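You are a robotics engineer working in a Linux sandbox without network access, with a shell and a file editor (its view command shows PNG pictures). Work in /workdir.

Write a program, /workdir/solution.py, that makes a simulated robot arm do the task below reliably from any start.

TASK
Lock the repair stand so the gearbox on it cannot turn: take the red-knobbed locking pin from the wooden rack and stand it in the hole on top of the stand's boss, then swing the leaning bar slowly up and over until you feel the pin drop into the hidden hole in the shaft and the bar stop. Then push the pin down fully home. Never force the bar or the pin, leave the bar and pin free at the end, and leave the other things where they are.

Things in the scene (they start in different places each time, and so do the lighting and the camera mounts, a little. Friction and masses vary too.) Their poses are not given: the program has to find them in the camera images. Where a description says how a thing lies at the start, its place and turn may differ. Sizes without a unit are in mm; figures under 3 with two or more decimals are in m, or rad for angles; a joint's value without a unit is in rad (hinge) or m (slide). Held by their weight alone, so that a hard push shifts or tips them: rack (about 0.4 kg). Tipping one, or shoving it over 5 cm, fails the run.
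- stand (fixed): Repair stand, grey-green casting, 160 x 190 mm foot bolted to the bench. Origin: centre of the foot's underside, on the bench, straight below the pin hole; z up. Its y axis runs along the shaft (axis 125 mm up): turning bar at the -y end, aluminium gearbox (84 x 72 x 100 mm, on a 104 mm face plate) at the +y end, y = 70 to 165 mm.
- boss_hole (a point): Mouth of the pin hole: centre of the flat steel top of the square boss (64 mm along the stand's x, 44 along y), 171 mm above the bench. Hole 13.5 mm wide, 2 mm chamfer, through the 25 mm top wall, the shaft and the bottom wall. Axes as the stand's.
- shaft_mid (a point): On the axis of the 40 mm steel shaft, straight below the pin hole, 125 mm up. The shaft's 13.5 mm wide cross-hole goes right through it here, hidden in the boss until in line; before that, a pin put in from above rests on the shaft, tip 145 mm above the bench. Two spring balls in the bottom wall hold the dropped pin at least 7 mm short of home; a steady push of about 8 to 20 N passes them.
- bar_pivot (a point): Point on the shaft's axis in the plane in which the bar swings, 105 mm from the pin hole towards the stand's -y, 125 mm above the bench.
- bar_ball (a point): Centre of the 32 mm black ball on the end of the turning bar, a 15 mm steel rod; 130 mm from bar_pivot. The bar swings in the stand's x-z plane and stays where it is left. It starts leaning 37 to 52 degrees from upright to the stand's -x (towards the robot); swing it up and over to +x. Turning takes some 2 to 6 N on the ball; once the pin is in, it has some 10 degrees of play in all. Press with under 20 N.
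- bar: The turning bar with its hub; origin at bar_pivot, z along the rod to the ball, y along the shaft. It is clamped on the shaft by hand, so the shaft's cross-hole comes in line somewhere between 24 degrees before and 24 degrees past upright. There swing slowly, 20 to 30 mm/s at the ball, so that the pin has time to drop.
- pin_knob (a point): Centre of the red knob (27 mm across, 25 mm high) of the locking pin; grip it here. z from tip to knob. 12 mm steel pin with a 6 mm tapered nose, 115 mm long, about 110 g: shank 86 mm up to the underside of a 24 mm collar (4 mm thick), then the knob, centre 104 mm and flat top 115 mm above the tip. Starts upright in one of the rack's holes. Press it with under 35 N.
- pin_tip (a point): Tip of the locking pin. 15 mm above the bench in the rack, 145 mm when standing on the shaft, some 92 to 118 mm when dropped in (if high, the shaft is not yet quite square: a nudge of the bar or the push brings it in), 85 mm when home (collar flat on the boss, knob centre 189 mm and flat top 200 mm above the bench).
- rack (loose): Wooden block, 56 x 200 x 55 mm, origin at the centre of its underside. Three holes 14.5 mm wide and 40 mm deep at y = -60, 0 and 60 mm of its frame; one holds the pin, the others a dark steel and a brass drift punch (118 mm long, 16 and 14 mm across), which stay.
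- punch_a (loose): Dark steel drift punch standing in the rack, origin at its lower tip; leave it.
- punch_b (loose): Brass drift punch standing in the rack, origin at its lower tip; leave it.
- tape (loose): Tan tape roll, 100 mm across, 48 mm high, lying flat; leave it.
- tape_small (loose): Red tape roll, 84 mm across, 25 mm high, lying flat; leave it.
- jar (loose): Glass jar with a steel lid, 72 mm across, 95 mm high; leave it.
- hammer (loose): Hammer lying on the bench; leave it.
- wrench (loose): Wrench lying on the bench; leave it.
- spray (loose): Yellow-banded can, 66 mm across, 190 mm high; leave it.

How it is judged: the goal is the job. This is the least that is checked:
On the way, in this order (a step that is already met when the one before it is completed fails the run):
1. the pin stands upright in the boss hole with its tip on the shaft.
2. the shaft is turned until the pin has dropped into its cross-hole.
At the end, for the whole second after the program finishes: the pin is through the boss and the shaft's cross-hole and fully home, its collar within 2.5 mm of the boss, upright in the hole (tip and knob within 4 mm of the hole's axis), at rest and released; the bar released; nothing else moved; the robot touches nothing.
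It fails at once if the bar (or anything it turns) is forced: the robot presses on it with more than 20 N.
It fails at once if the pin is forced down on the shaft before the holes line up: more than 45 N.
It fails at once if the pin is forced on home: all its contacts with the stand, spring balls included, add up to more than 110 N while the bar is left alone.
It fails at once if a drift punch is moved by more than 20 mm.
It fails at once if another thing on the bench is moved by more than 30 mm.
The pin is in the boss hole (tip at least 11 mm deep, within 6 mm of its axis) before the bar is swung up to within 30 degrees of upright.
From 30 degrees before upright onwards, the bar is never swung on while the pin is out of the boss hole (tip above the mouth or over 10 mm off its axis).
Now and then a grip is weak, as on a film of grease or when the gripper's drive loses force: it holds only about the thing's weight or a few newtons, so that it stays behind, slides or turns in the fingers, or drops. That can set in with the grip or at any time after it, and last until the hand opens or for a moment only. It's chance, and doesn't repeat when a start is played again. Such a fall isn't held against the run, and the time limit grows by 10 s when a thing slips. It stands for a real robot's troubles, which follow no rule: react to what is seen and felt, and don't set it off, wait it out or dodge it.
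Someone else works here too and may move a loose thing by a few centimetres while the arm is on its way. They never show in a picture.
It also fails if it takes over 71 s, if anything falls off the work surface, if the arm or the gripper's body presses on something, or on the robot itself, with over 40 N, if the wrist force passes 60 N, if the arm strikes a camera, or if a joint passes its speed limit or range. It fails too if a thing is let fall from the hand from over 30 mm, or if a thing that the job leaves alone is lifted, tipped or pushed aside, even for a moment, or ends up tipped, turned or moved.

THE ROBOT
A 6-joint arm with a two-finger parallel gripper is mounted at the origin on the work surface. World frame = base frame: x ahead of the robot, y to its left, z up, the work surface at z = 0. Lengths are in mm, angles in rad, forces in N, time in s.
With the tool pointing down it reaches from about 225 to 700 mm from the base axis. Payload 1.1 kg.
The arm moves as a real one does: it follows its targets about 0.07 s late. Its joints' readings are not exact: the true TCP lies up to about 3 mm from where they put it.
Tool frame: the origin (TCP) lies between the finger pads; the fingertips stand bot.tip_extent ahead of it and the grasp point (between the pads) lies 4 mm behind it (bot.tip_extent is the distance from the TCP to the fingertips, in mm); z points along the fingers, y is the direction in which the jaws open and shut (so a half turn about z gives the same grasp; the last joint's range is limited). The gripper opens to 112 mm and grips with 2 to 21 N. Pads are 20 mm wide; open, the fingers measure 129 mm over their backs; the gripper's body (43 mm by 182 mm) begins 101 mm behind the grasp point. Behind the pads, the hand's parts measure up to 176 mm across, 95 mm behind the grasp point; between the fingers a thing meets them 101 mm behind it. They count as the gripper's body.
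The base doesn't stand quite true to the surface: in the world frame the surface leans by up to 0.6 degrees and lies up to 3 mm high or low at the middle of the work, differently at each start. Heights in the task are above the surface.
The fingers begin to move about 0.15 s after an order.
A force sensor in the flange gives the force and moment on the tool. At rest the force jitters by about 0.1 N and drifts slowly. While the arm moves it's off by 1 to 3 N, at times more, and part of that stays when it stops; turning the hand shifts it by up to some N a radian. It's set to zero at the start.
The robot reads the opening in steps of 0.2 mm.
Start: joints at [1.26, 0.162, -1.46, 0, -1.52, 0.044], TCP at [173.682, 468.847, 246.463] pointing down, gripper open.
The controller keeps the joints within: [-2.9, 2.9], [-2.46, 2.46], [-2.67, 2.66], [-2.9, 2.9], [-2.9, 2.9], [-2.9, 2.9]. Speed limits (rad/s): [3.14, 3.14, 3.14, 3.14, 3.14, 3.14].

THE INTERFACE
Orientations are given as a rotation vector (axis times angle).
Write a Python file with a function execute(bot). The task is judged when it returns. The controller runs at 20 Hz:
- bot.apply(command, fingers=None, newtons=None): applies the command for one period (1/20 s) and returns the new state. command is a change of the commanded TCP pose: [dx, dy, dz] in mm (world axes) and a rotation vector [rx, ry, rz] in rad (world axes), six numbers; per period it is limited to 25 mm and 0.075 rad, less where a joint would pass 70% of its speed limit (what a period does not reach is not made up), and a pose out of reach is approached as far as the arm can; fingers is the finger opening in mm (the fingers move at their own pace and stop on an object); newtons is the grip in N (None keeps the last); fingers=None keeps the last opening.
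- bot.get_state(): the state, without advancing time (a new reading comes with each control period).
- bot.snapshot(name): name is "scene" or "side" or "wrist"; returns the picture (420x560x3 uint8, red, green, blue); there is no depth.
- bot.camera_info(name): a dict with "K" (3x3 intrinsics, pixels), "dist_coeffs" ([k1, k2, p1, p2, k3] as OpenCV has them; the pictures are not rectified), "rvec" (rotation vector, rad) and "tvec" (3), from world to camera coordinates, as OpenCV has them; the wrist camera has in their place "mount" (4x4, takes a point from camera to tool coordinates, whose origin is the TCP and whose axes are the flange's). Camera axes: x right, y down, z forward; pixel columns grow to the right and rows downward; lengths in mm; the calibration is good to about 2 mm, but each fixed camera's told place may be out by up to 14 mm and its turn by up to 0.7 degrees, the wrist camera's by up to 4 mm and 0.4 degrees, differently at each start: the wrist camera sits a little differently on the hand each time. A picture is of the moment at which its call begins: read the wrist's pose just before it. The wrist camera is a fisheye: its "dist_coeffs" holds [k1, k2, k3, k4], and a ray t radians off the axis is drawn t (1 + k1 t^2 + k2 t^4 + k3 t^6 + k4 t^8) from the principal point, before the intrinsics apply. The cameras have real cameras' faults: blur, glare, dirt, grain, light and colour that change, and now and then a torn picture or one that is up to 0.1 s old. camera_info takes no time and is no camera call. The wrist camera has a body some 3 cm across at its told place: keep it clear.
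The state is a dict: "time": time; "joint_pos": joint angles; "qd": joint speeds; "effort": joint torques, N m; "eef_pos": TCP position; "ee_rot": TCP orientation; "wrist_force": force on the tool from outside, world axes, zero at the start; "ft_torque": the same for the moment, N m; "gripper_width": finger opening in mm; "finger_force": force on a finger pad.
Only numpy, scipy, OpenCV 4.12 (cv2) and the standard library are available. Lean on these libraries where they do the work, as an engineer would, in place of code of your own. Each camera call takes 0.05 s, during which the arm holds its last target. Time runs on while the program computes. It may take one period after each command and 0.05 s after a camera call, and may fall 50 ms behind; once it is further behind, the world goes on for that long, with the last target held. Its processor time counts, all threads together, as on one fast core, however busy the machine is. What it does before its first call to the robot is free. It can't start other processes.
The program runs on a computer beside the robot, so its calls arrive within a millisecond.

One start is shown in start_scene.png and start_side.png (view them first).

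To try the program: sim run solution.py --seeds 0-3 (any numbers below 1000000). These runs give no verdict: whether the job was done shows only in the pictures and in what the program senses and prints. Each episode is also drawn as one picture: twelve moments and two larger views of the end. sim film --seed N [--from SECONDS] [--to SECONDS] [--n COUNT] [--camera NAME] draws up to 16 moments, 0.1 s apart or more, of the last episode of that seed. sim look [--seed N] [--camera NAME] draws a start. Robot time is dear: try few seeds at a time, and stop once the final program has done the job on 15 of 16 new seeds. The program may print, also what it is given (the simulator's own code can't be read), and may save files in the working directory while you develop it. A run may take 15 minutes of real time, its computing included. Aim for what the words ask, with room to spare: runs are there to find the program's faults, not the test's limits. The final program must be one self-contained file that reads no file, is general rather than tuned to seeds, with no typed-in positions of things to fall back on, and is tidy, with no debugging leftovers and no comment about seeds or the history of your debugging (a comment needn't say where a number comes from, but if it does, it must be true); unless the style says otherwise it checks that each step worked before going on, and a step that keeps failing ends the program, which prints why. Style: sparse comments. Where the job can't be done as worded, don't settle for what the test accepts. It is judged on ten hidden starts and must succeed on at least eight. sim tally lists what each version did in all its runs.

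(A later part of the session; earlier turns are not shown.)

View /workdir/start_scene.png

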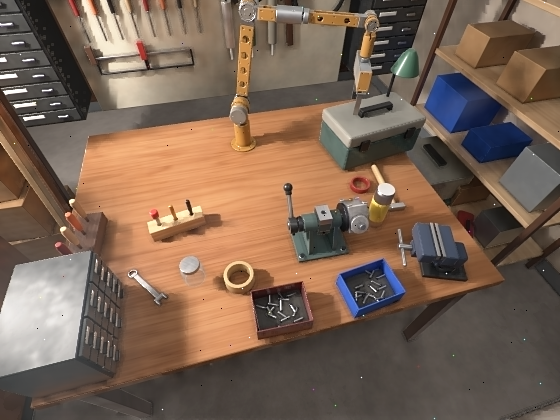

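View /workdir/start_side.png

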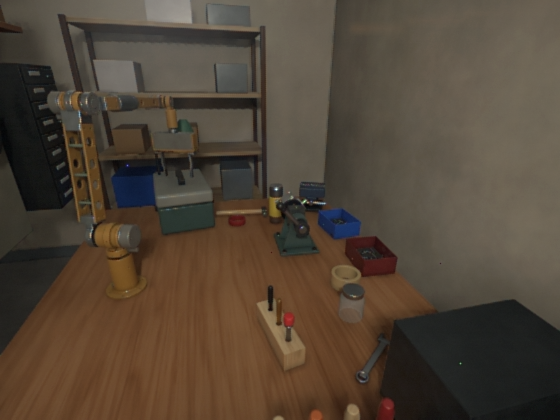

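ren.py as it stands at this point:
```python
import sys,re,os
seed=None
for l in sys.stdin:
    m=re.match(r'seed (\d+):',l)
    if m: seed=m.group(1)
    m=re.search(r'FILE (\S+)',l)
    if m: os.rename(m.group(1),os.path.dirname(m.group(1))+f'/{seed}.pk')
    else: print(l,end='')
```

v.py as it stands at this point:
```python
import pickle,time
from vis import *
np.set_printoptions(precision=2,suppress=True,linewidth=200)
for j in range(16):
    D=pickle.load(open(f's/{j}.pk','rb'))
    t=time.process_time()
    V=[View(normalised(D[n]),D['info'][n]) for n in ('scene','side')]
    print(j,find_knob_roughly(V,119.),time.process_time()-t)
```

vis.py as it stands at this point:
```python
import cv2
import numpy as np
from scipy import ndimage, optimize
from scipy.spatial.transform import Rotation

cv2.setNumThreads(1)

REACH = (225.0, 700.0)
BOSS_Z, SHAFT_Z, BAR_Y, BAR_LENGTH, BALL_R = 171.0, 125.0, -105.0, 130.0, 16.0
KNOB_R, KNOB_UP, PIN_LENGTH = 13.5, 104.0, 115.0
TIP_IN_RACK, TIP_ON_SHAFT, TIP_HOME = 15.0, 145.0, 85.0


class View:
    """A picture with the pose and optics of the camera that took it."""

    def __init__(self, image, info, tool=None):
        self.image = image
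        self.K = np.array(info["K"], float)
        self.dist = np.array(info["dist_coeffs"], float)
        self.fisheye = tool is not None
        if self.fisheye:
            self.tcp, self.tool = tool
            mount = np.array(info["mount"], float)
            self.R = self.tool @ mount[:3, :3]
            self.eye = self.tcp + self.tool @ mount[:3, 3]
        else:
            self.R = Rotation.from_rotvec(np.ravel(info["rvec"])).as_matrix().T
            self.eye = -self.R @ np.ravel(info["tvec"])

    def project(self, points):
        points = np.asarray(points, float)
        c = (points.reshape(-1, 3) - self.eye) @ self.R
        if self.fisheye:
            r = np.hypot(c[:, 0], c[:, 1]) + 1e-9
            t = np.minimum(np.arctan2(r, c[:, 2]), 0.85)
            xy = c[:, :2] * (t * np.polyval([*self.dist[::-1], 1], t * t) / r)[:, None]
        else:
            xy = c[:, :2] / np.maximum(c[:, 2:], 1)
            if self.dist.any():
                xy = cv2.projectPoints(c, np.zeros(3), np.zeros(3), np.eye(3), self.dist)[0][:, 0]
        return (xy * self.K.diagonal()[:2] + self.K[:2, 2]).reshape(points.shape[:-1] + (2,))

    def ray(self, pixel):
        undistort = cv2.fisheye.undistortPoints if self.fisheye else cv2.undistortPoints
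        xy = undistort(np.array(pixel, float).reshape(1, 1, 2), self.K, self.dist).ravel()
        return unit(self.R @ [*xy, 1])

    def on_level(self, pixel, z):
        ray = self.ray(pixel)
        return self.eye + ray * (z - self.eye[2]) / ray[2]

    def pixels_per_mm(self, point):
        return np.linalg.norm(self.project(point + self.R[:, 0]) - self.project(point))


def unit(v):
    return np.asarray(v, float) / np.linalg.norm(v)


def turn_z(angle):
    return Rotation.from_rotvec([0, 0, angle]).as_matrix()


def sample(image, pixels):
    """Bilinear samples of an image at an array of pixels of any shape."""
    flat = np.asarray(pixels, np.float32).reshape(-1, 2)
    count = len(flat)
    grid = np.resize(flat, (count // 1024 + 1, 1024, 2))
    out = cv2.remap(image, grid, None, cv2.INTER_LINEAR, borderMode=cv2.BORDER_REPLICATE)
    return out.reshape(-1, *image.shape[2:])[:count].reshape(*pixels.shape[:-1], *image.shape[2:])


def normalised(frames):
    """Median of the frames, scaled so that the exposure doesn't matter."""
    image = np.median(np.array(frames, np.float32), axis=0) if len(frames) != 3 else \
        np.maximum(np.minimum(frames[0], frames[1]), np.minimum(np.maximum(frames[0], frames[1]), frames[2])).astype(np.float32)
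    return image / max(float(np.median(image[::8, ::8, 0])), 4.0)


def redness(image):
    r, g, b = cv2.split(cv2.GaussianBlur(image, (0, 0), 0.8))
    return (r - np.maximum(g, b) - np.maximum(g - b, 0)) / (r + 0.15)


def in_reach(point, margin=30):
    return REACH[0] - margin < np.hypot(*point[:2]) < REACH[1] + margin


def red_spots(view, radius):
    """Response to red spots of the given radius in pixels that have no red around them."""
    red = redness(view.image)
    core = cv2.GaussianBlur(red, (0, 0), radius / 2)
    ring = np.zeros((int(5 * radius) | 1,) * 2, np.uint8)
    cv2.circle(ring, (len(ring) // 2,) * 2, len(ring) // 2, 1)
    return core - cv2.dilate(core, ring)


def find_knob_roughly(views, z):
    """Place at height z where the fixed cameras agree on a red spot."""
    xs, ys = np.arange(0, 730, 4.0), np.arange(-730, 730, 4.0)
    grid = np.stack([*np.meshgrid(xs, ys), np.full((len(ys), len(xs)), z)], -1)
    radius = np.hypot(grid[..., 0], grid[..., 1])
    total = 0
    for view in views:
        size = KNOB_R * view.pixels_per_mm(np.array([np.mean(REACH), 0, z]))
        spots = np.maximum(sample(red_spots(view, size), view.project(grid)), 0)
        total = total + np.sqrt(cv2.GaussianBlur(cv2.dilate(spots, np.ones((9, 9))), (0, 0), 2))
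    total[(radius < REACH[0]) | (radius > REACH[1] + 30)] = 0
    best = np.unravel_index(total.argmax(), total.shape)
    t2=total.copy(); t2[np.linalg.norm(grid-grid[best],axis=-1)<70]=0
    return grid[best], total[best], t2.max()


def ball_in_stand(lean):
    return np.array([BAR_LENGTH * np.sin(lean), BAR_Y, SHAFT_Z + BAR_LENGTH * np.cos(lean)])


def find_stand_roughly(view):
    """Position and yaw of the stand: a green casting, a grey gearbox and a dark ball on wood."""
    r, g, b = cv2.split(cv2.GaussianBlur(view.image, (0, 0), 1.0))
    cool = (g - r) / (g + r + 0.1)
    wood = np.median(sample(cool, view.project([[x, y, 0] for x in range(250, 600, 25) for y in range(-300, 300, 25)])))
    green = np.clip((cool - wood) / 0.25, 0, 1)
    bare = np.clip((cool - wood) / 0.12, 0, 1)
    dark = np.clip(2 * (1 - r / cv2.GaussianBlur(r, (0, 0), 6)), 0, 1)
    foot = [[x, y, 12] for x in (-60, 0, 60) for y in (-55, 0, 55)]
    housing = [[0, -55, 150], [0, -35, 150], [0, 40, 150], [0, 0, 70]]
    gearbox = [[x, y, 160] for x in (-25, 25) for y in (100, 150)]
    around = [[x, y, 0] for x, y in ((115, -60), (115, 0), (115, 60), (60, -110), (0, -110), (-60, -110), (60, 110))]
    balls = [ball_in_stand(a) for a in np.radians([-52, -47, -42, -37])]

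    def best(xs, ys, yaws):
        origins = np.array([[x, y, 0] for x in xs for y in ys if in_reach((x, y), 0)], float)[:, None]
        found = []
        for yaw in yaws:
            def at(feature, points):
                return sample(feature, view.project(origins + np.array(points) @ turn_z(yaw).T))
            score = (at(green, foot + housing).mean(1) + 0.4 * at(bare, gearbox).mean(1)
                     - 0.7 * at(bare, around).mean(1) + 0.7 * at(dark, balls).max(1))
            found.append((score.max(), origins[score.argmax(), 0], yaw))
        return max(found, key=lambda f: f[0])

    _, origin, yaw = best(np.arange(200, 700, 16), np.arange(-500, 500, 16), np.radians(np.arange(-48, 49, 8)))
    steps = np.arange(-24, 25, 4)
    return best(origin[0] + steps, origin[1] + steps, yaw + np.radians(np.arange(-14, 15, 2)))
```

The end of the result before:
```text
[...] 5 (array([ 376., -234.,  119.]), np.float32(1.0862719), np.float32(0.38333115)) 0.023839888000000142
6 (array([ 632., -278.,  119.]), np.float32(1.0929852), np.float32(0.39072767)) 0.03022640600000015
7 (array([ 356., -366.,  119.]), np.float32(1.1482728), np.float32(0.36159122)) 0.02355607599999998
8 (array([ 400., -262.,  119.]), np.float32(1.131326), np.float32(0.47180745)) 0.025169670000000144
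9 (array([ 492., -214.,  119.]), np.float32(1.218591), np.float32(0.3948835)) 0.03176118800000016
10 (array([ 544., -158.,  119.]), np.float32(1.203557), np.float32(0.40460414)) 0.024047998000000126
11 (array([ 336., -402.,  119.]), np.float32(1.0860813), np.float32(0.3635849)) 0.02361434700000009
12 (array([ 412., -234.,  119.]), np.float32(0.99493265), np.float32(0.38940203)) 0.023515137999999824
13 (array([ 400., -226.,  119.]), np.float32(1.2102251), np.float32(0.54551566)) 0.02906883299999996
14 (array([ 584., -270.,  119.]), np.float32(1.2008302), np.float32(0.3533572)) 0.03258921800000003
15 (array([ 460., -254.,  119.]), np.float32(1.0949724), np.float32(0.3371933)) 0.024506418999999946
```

```bash
cd /workdir; sed -i '/t2=total/d; s/return grid\[best\], total\[best\], t2.max()/return grid[best], total[best]/' vis.py
cat > arm.py <<'E'


DT = 0.05
SHOULDER, WRIST_TO_TCP, WRIST_REACH = np.array([0, 0, 197.0]), 307.0, 800.0
UP = np.array([0, 0, 1.0])


class Failure(Exception):
    pass


def pointing_down(yaw):
    return turn_z(yaw) @ np.diag([1.0, -1.0, -1.0])


def rotated(rotvec, R):
    return Rotation.from_rotvec(rotvec).as_matrix() @ R


def turn_between(a, b):
    return Rotation.from_matrix(b @ a.T).as_rotvec()


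def within_reach(place, R, reach=WRIST_REACH):
    """Pose place(R), with the hand leaning outwards as far as the arm's length demands."""
    for _ in range(120):
        p = place(R)
        if np.linalg.norm(p - WRIST_TO_TCP * R[:, 2] - SHOULDER) < reach:
            break
        R = rotated(np.radians(0.4) * unit(np.cross(p, UP)), R)
    return p, R


class Arm:
    def __init__(self, bot):
        self.bot = bot
        self.info = {name: bot.camera_info(name) for name in ("scene", "side", "wrist")}
        self.state = bot.get_state()
        self.p, self.R = self.pose()

    def pose(self):
        return np.array(self.state["eef_pos"], float), Rotation.from_rotvec(self.state["ee_rot"]).as_matrix()

    @property
    def force(self):
        return np.array(self.state["wrist_force"], float)

    def step(self, p=None, R=None, **fingers):
        p, R = self.p if p is None else np.array(p, float), self.R if R is None else R
        self.state = self.bot.apply([*(p - self.p), *turn_between(self.R, R)], **fingers)
        self.p, self.R = p, R

    def wait(self, seconds, **fingers):
        for _ in range(round(seconds / DT)):
            self.step(**fingers)

    def move(self, p, R=None, speed=300.0, **fingers):
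        p0, R0 = self.p, self.R
        turn = turn_between(R0, R0 if R is None else R)
        distance = np.linalg.norm(p - p0)
        seconds = max(1.5 * distance / speed, 1.5 * np.linalg.norm(turn) / 1.3, np.sqrt(6 * distance / 1200))
        for u in np.linspace(0, 1, int(seconds / DT) + 2)[1:]:
            u = u * u * (3 - 2 * u)
            self.step(p0 + u * (p - p0), rotated(u * turn, R0), **fingers)

    def settle(self):
        """Let the arm come to rest and take out its sag."""
        self.wait(0.2)
        p, R = self.pose()
        self.state = self.bot.apply([*(self.p - p), *turn_between(R, self.R)])
        self.wait(0.2)

    def look(self, camera="wrist", count=3):
        frames = []
        for _ in range(count):
            tool = self.pose() if camera == "wrist" else None
            frames.append(self.bot.snapshot(camera))
            self.state = self.bot.get_state()
        return View(normalised(frames), self.info[camera], tool)

    def aim(self, target, distance, yaw, row=0.0):
        """Hand pose that shows the target at this distance, `row` radians above the picture's middle."""
        mount = np.array(self.info["wrist"]["mount"])
        seen = (mount @ [0, -distance * np.sin(row), distance * np.cos(row), 1])[:3]
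        return within_reach(lambda R: target - R @ seen, pointing_down(yaw))
E
cat > t1.py <<'E'
import pickle,time
def execute(bot):
    np.set_printoptions(precision=2,suppress=True)
    arm=Arm(bot); V={}
    fixed=[arm.look('scene'),arm.look('side')]
    sc,o,yaw=find_stand_roughly(fixed[0]); knob,_=find_knob_roughly(fixed,119.)
    S=lambda *p:o+turn_z(yaw)@p
    def look(n):
        arm.settle(); V[n]=arm.look(); print(n,arm.state['time'],arm.pose()[0]-arm.p,turn_between(arm.R,arm.pose()[1])*57,arm.state['joint_pos'],arm.force); return V[n]
    arm.move(arm.p+100*UP)
    arm.move(*arm.aim(S(-30,-40,190),320,yaw,0.1));look('a')
    arm.move(*arm.aim(S(-30,-40,190),320,yaw+np.pi/2,0.1));look('b')
    p,R=within_reach(lambda R:arm.p+turn_z(yaw)@[-70,-20,0],pointing_down(yaw+np.pi/2))
    arm.move(p,R);look('c')
    ky=np.arctan2(knob[1],knob[0])+np.pi/2
    arm.move(*within_reach(lambda R:np.r_[knob[:2],300],pointing_down(ky)))
    for n,h in (('d',110),('e',40)):
        arm.move(knob+h*UP,pointing_down(ky),fingers=(112 if n=='d' else 60));v=look(n)
        r=redness(v.image); m=(r>np.median(r)+.15).astype(np.uint8)
        c,l,st,ce=cv2.connectedComponentsWithStats(m); k=1+st[1:,4].argmax(); knob=v.on_level(ce[k],122);knob[2]=119;print(knob,st[k])
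    arm.move(knob+30*UP,fingers=50);arm.settle()
    arm.move(knob-4*UP,speed=60);look('f')
    for i in range(16):
        arm.step(fingers=0,newtons=15); print(arm.state['gripper_width'],round(arm.state['finger_force'],1),arm.force,end='; ')
    look('g')
    arm.move(arm.p+70*UP,speed=100);look('h')
    arm.move(*within_reach(lambda R:np.r_[arm.p[:2]*.85,380],arm.R))
    arm.move(S(-150,0,380),pointing_down(yaw+np.pi/2));look('i')
    arm.move(S(-120,0,305))
    arm.move(*within_reach(lambda R:S(-30,-10,305),arm.R,812));look('j')
    f=f'd/{time.time_ns()}.pk'; pickle.dump(dict(V={k:v.__dict__ for k,v in V.items()},o=o,yaw=yaw,knob=knob),open(f,'wb')); print('FILE',f)
E
cat vis.py arm.py t1.py > p3.py; sim run p3.py --seeds 1,2,5,6 | python3 ren.py
cat > v.py <<'E'
import pickle,sys
from vis import *
def load(f):
    D=pickle.load(open(f,'rb'))
    for k,d in D['V'].items():
        v=View.__new__(View);v.__dict__=d;D['V'][k]=v
    return D
def show(v): return np.clip(v.image[...,::-1]*130,0,255).astype(np.uint8)
if __name__=='__main__':
  for j in sys.argv[1:]:
    D=load(f'd/{j}.pk');T=[show(D['V'][k]) for k in 'abcdefghj']
    cv2.imwrite(f'm{j}.png',np.vstack([np.hstack(T[i:i+3]) for i in (0,3,6)]))
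E
python3 v.py 1 2 5 6
```

```text
seed 1: ran (25.76 s, 0.06 s of it while the program computed)
  peaks (forces smoothed over 0.04 s; joint_speed as a share of its limit): {'wrist_N': 2.33, 'joint_speed': 0.42}
  printed:
    a 4.6583 [ 0.55  4.53 -1.  ] [ 0.04 -0.05  0.38] [ 0.23  0.68 -0.53  0.   -1.93 -0.23] [-2.22 -0.82 -0.19]
    b 7.1083 [ 1.64 -2.1  -1.32] [ 0.01  0.01 -0.33] [ 0.18  0.72 -0.48 -0.   -1.91 -1.84] [1.1  2.92 0.46]
    c 8.3583 [-0.24  2.39  0.32] [ 0.03 -0.03  0.31] [ 0.12  0.52 -0.78  0.   -1.85 -1.91] [ 1.45  1.98 -0.15]
    d 11.9583 [-0.04  0.42  0.34] [-0.03 -0.04  0.08] [-0.64  0.61 -0.9  -0.   -1.63 -1.54] [-0.92 -0.54  0.03]
    [ 509.13 -405.59  119.  ] [242 198  34  35 916]
    e 13.1583 [-0.51  0.    0.65] [-0.04 -0.02  0.01] [-0.64  0.59 -1.09 -0.   -1.46 -1.54] [-1.21 -0.39  0.15]
    [ 509.08 -405.91  119.  ] [ 244  221   47   47 1669]
    f 15.3583 [-0.35  0.45 -1.05] [0.08 0.08 0.01] [-0.64  0.62 -1.16  0.   -1.37 -1.54] [-0.94 -0.41  0.21]
    50.058 0.0 [-0.91 -0.52  0.09]; 50.058 0.0 [-0.87 -0.57  0.39]; 50.058 0.0 [-0.95 -0.19  0.29]; 47.141999999999996 0.0 [-1.   -0.62  0.25]; 41.796 0.0 [-0.87 -0.32  0.15]; 35.478 0.0 [-0.9  -0.36  0.16]; 28.916999999999998 0.0 [-1.38 -0.24  0.01]; 26.487000000000002 15.0 [-0.96 -0.15 -0.01]; 26.487000000000002 15.0 [-0.89  0.12  0.02]; 26.487000000000002 15.0 [-1.33 -0.01 -0.36]; 26.487000000000002 15.0 [-1.19  0.26 -0.56]; 26.487000000000002 15.0 [-1.44 -0.21 -0.52]; 26.487000000000002 15.0 [-1.26 -0.35 -0.79]; 26.487000000000002 15.0 [-1.06 -0.39 -1.2 ]; 26.487000000000002 15.0 [-1.42 -0.83 -1.08]; 26.487000000000002 15.0 [-0.97 -0.34 -1.42]; g 16.7583 [0.03 0.06 0.33] [-0. -0.  0.] [-0.64  0.61 -1.16 -0.   -1.37 -1.54] [-0.85 -0.66 -1.28]
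    h 18.4583 [ 0.18 -0.41  0.89] [-0.07 -0.09 -0.02] [-0.64  0.59 -1.04 -0.   -1.52 -1.54] [-1.11 -0.77 -1.01]
    i 22.5083 [-0.19 -0.37 -0.05] [-0.03  0.06 -0.05] [ 0.24  0.36 -0.91 -0.   -1.87 -1.78] [ 1.28  2.39 -0.95]
    j 24.4583 [-0.29 -0.18 -0.14] [-0.04  0.11 -0.04] [ 0.26  0.71 -0.57 -0.   -1.86 -1.76] [ 1.24  2.46 -1.22]
seed 2: ran (25.11 s, 0.06 s of it while the program computed)
  peaks (forces smoothed over 0.04 s; joint_speed as a share of its limit): {'wrist_N': 2.28, 'joint_speed': 0.42}
  printed:
    a 4.1083 [ 0.53  1.56 -0.57] [0.02 0.01 0.21] [ 0.34  0.39 -0.96  0.   -1.79  0.62] [-1.28 -0.72  0.27]
    b 6.5583 [ 0.07 -0.46  0.02] [-0.03 -0.01 -0.16] [ 0.27  0.38 -0.98 -0.   -1.79 -1.02] [ 0.19 -0.03 -0.33]
    c 7.8083 [-0.09  0.67  0.02] [ 0.03 -0.04  0.04] [ 0.31  0.17 -1.23  0.   -1.74 -0.98] [-0.02 -0.32 -0.2 ]
    d 11.1583 [-2.98 -1.59  0.23] [ 0.08  0.23 -0.3 ] [-0.47  0.42 -1.17 -0.   -1.55 -1.53] [-0.04 -0.11  0.2 ]
    [ 516.38 -301.95  119.  ] [259 218  31  28 642]
    e 12.4083 [ 0.84  2.25 -1.48] [0.08 0.09 0.29] [-0.49  0.45 -1.3   0.   -1.39 -1.57] [-0.37 -0.36 -0.04]
    [ 517.4  -300.76  119.  ] [ 245  223   46   48 1666]
    f 14.6083 [-0.63  0.01 -0.62] [ 0.01  0.06 -0.03] [-0.49  0.47 -1.37 -0.   -1.3  -1.56] [ 0.15 -0.14  0.4 ]
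    50.058 0.0 [0.25 0.13 0.29]; 50.058 0.0 [0.17 0.1  0.24]; 50.058 0.0 [ 0.02 -0.34  0.14]; 47.141999999999996 0.0 [ 0.03 -0.09 -0.03]; 41.796 0.0 [-0.21  0.11  0.23]; 35.478 0.0 [-0.05 -0.13  0.33]; 28.916999999999998 0.0 [-0.23 -0.09  0.14]; 26.487000000000002 15.0 [-0.07 -0.01  0.1 ]; 26.487000000000002 15.0 [-0.23 -0.02 -0.18]; 26.487000000000002 15.0 [-0.38  0.15 -0.37]; 26.487000000000002 15.0 [-0.46  0.17 -0.17]; 26.487000000000002 15.0 [-0.05  0.02 -0.35]; 26.487000000000002 15.0 [-0.4   0.08 -0.42]; 26.487000000000002 15.0 [-0.03 -0.07 -0.46]; 26.487000000000002 15.0 [-0.31 -0.02 -0.35]; 26.487000000000002 15.0 [-0.18 -0.14 -0.42]; g 16.0083 [ 0.21 -0.02 -0.32] [ 0. -0.  0.] [-0.49  0.48 -1.36  0.   -1.3  -1.56] [-0.32 -0.03 -0.75]
    h 17.7083 [0.37 0.08 0.71] [-0.03 -0.08  0.02] [-0.49  0.44 -1.25  0.   -1.45 -1.56] [ 0.19 -0.8  -1.92]
    i 21.8583 [ 0.16 -0.19 -0.06] [-0.01  0.01 -0.02] [ 0.49  0.24 -1.05 -0.   -1.84 -0.8 ] [ 0.14 -0.34 -1.09]
    j 23.8083 [-1.11  3.64 -0.2 ] [0.01 0.07 0.26] [ 0.35  0.47 -0.94  0.   -1.74 -0.95] [-0.47 -0.76 -0.8 ]
seed 5: ran (23.31 s, 0.06 s of it while the program computed)
  peaks (forces smoothed over 0.04 s; joint_speed as a share of its limit): {'wrist_N': 2.1, 'joint_speed': 0.42}
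  printed:
    a 4.5583 [ 1.17  0.84 -0.16] [ 0.01 -0.08  0.2 ] [ 0.06  0.19 -1.2   0.   -1.74  0.2 ] [ 2.56 -0.77  0.12]
    b 7.0083 [ 1.61 -0.39 -0.15] [ 0.   -0.16 -0.16] [-0.01  0.23 -1.16  0.   -1.75 -1.44] [-0.54 -0.01 -0.25]
    c 8.2583 [-0.58 -0.25 -0.07] [-0.01  0.03 -0.02] [-0.03  0.03 -1.38 -0.   -1.73 -1.47] [-0.11  0.21  0.32]
    d 10.5583 [-0.84 -0.55 -0.68] [ 0.04  0.05 -0.11] [-0.51  0.02 -1.66  0.   -1.47 -1.52] [ 0.73 -0.14  0.14]
    [ 385.12 -229.03  119.  ] [260 183  34  36 955]
    e 11.7583 [-0.05  0.69 -0.63] [0.04 0.07 0.07] [-0.49  0.06 -1.77  0.   -1.31 -1.5 ] [ 0.23 -0.12  0.2 ]
    [ 385.5  -228.42  119.  ] [ 244  220   45   49 1723]
    f 13.9583 [-0.07 -0.07 -0.46] [0.02 0.05 0.  ] [-0.49  0.1  -1.84 -0.   -1.21 -1.5 ] [ 0.67 -0.16  0.13]
    50.058 0.0 [ 0.65 -0.28  0.38]; 50.058 0.0 [ 0.76 -0.32  0.18]; 50.058 0.0 [ 0.45 -0.08  0.09]; 47.141999999999996 0.0 [ 0.61 -0.21  0.05]; 41.796 0.0 [ 0.55 -0.14  0.43]; 35.478 0.0 [ 0.5  -0.32  0.01]; 28.916999999999998 0.0 [ 0.69 -0.45  0.18]; 26.487000000000002 15.0 [ 0.52 -0.24  0.74]; 26.487000000000002 15.0 [ 0.58 -0.11 -0.02]; 26.487000000000002 15.0 [ 0.43 -0.21 -0.26]; 26.487000000000002 15.0 [ 0.44 -0.18 -0.63]; 26.487000000000002 15.0 [ 0.48 -0.23 -0.28]; 26.487000000000002 15.0 [ 0.48 -0.03 -0.69]; 26.487000000000002 15.0 [ 0.43 -0.19 -0.53]; 26.487000000000002 15.0 [ 0.47 -0.11 -0.49]; 26.487000000000002 15.0 [ 0.5  -0.49 -0.45]; g 15.3583 [-0.7   0.28 -0.36] [0.05 0.09 0.  ] [-0.49  0.1  -1.84 -0.   -1.21 -1.5 ] [ 0.28 -0.14 -1.09]
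    h 17.0583 [ 0.47 -0.1   0.56] [-0.03 -0.06  0.01] [-0.49  0.05 -1.72  0.   -1.37 -1.5 ] [ 0.39 -0.18 -1.05]
    i 20.0583 [ 0.07 -0.73 -0.22] [-0.05  0.09 -0.1 ] [ 0.18 -0.02 -1.34 -0.   -1.82 -1.25] [-0.33 -0.5  -1.47]
    j 22.0083 [ 0.    1.19 -0.04] [0.02 0.05 0.12] [ 0.09  0.26 -1.21  0.   -1.67 -1.34] [-0.1  -0.66 -1.31]
seed 6: ran (24.01 s, 0.06 s of it while the program computed)
  peaks (forces smoothed over 0.04 s; joint_speed as a share of its limit): {'wrist_N': 2.09, 'joint_speed': 0.42}
  printed:
    a 5.1083 [ 0.63  3.47 -0.97] [0.01 0.11 0.54] [ 0.01  0.62 -0.63  0.   -1.89  0.14] [ 2.06 -3.52 -0.43]
    b 7.5583 [ 0.44 -2.04 -0.74] [ 0.03  0.03 -0.41] [-0.05  0.68 -0.53  0.   -1.93 -1.48] [-0.72 -0.49 -0.41]
    c 8.8083 [-1.26 -0.8   0.52] [-0.01  0.05 -0.05] [-0.08  0.41 -0.93 -0.   -1.8  -1.51] [-0.7   0.25 -0.09]
    d 11.1583 [0.68 2.43 0.75] [-0.01 -0.07  0.25] [-0.38  0.72 -0.73  0.   -1.69 -1.54] [ 0.13 -0.34  0.47]
    [ 623.46 -286.49  119.  ] [ 247  212   34   38 1037]
    e 12.3583 [-0.1   1.1   0.22] [0.02 0.   0.09] [-0.4   0.7  -0.92  0.   -1.52 -1.56] [ 0.09 -0.78  0.21]
    [ 623.17 -287.38  119.  ] [ 244  223   46   50 1840]
    f 14.5583 [ 1.1   3.38 -1.59] [0.04 0.13 0.33] [-0.39  0.72 -1.   -0.   -1.42 -1.56] [-0.08 -0.29  0.58]
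    50.058 0.0 [ 0.06 -0.19  0.33]; 50.058 0.0 [-0.02 -0.53  0.16]; 50.058 0.0 [ 0.69 -0.27  0.29]; 47.141999999999996 0.0 [ 0.31 -0.03  0.31]; 41.796 0.0 [ 0.37 -0.26  0.28]; 35.478 0.0 [0.29 0.03 0.36]; 28.916999999999998 0.0 [0.14 0.31 0.12]; 26.487000000000002 15.0 [-0.03  0.11 -0.1 ]; 26.487000000000002 15.0 [ 0.43  0.19 -0.68]; 26.487000000000002 15.0 [ 0.35 -0.06 -0.83]; 26.487000000000002 15.0 [ 0.08  0.5  -0.98]; 26.487000000000002 15.0 [ 0.62  0.42 -0.63]; 26.487000000000002 15.0 [ 0.35 -0.17 -0.99]; 26.487000000000002 15.0 [ 0.65  0.04 -0.95]; 26.487000000000002 15.0 [ 0.42 -0.33 -0.82]; 26.487000000000002 15.0 [ 0.4   0.18 -0.94]; g 15.9583 [ 0.36 -0.11  0.61] [-0.03 -0.05  0.01] [-0.4   0.72 -1.   -0.   -1.42 -1.56] [ 0.43  0.14 -1.54]
    h 17.6583 [0.82 0.51 0.83] [-0.03 -0.09  0.06] [-0.4   0.7  -0.86  0.   -1.58 -1.56] [-0.04  0.17 -1.59]
    i 20.7583 [ 0.29 -3.31 -0.29] [-0.05  0.08 -0.36] [ 0.08  0.34 -0.93 -0.   -1.87 -1.35] [-0.8   0.19 -0.61]
    j 22.7083 [-0.38  3.71 -0.13] [0.03 0.13 0.34] [ 0.04  0.68 -0.61  0.   -1.84 -1.4 ] [-0.66  0.43 -1.36]
seed 1 drawn, picture: /workdir/pics/film_23_1.png
seed 2 drawn, picture: /workdir/pics/film_23_2.png
seed 5 drawn, picture: /workdir/pics/film_23_5.png
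seed 6 drawn, picture: /workdir/pics/film_23_6.png
4 run
```

View /workdir/m1.png

View /workdir/m6.png

View /workdir/m5.png

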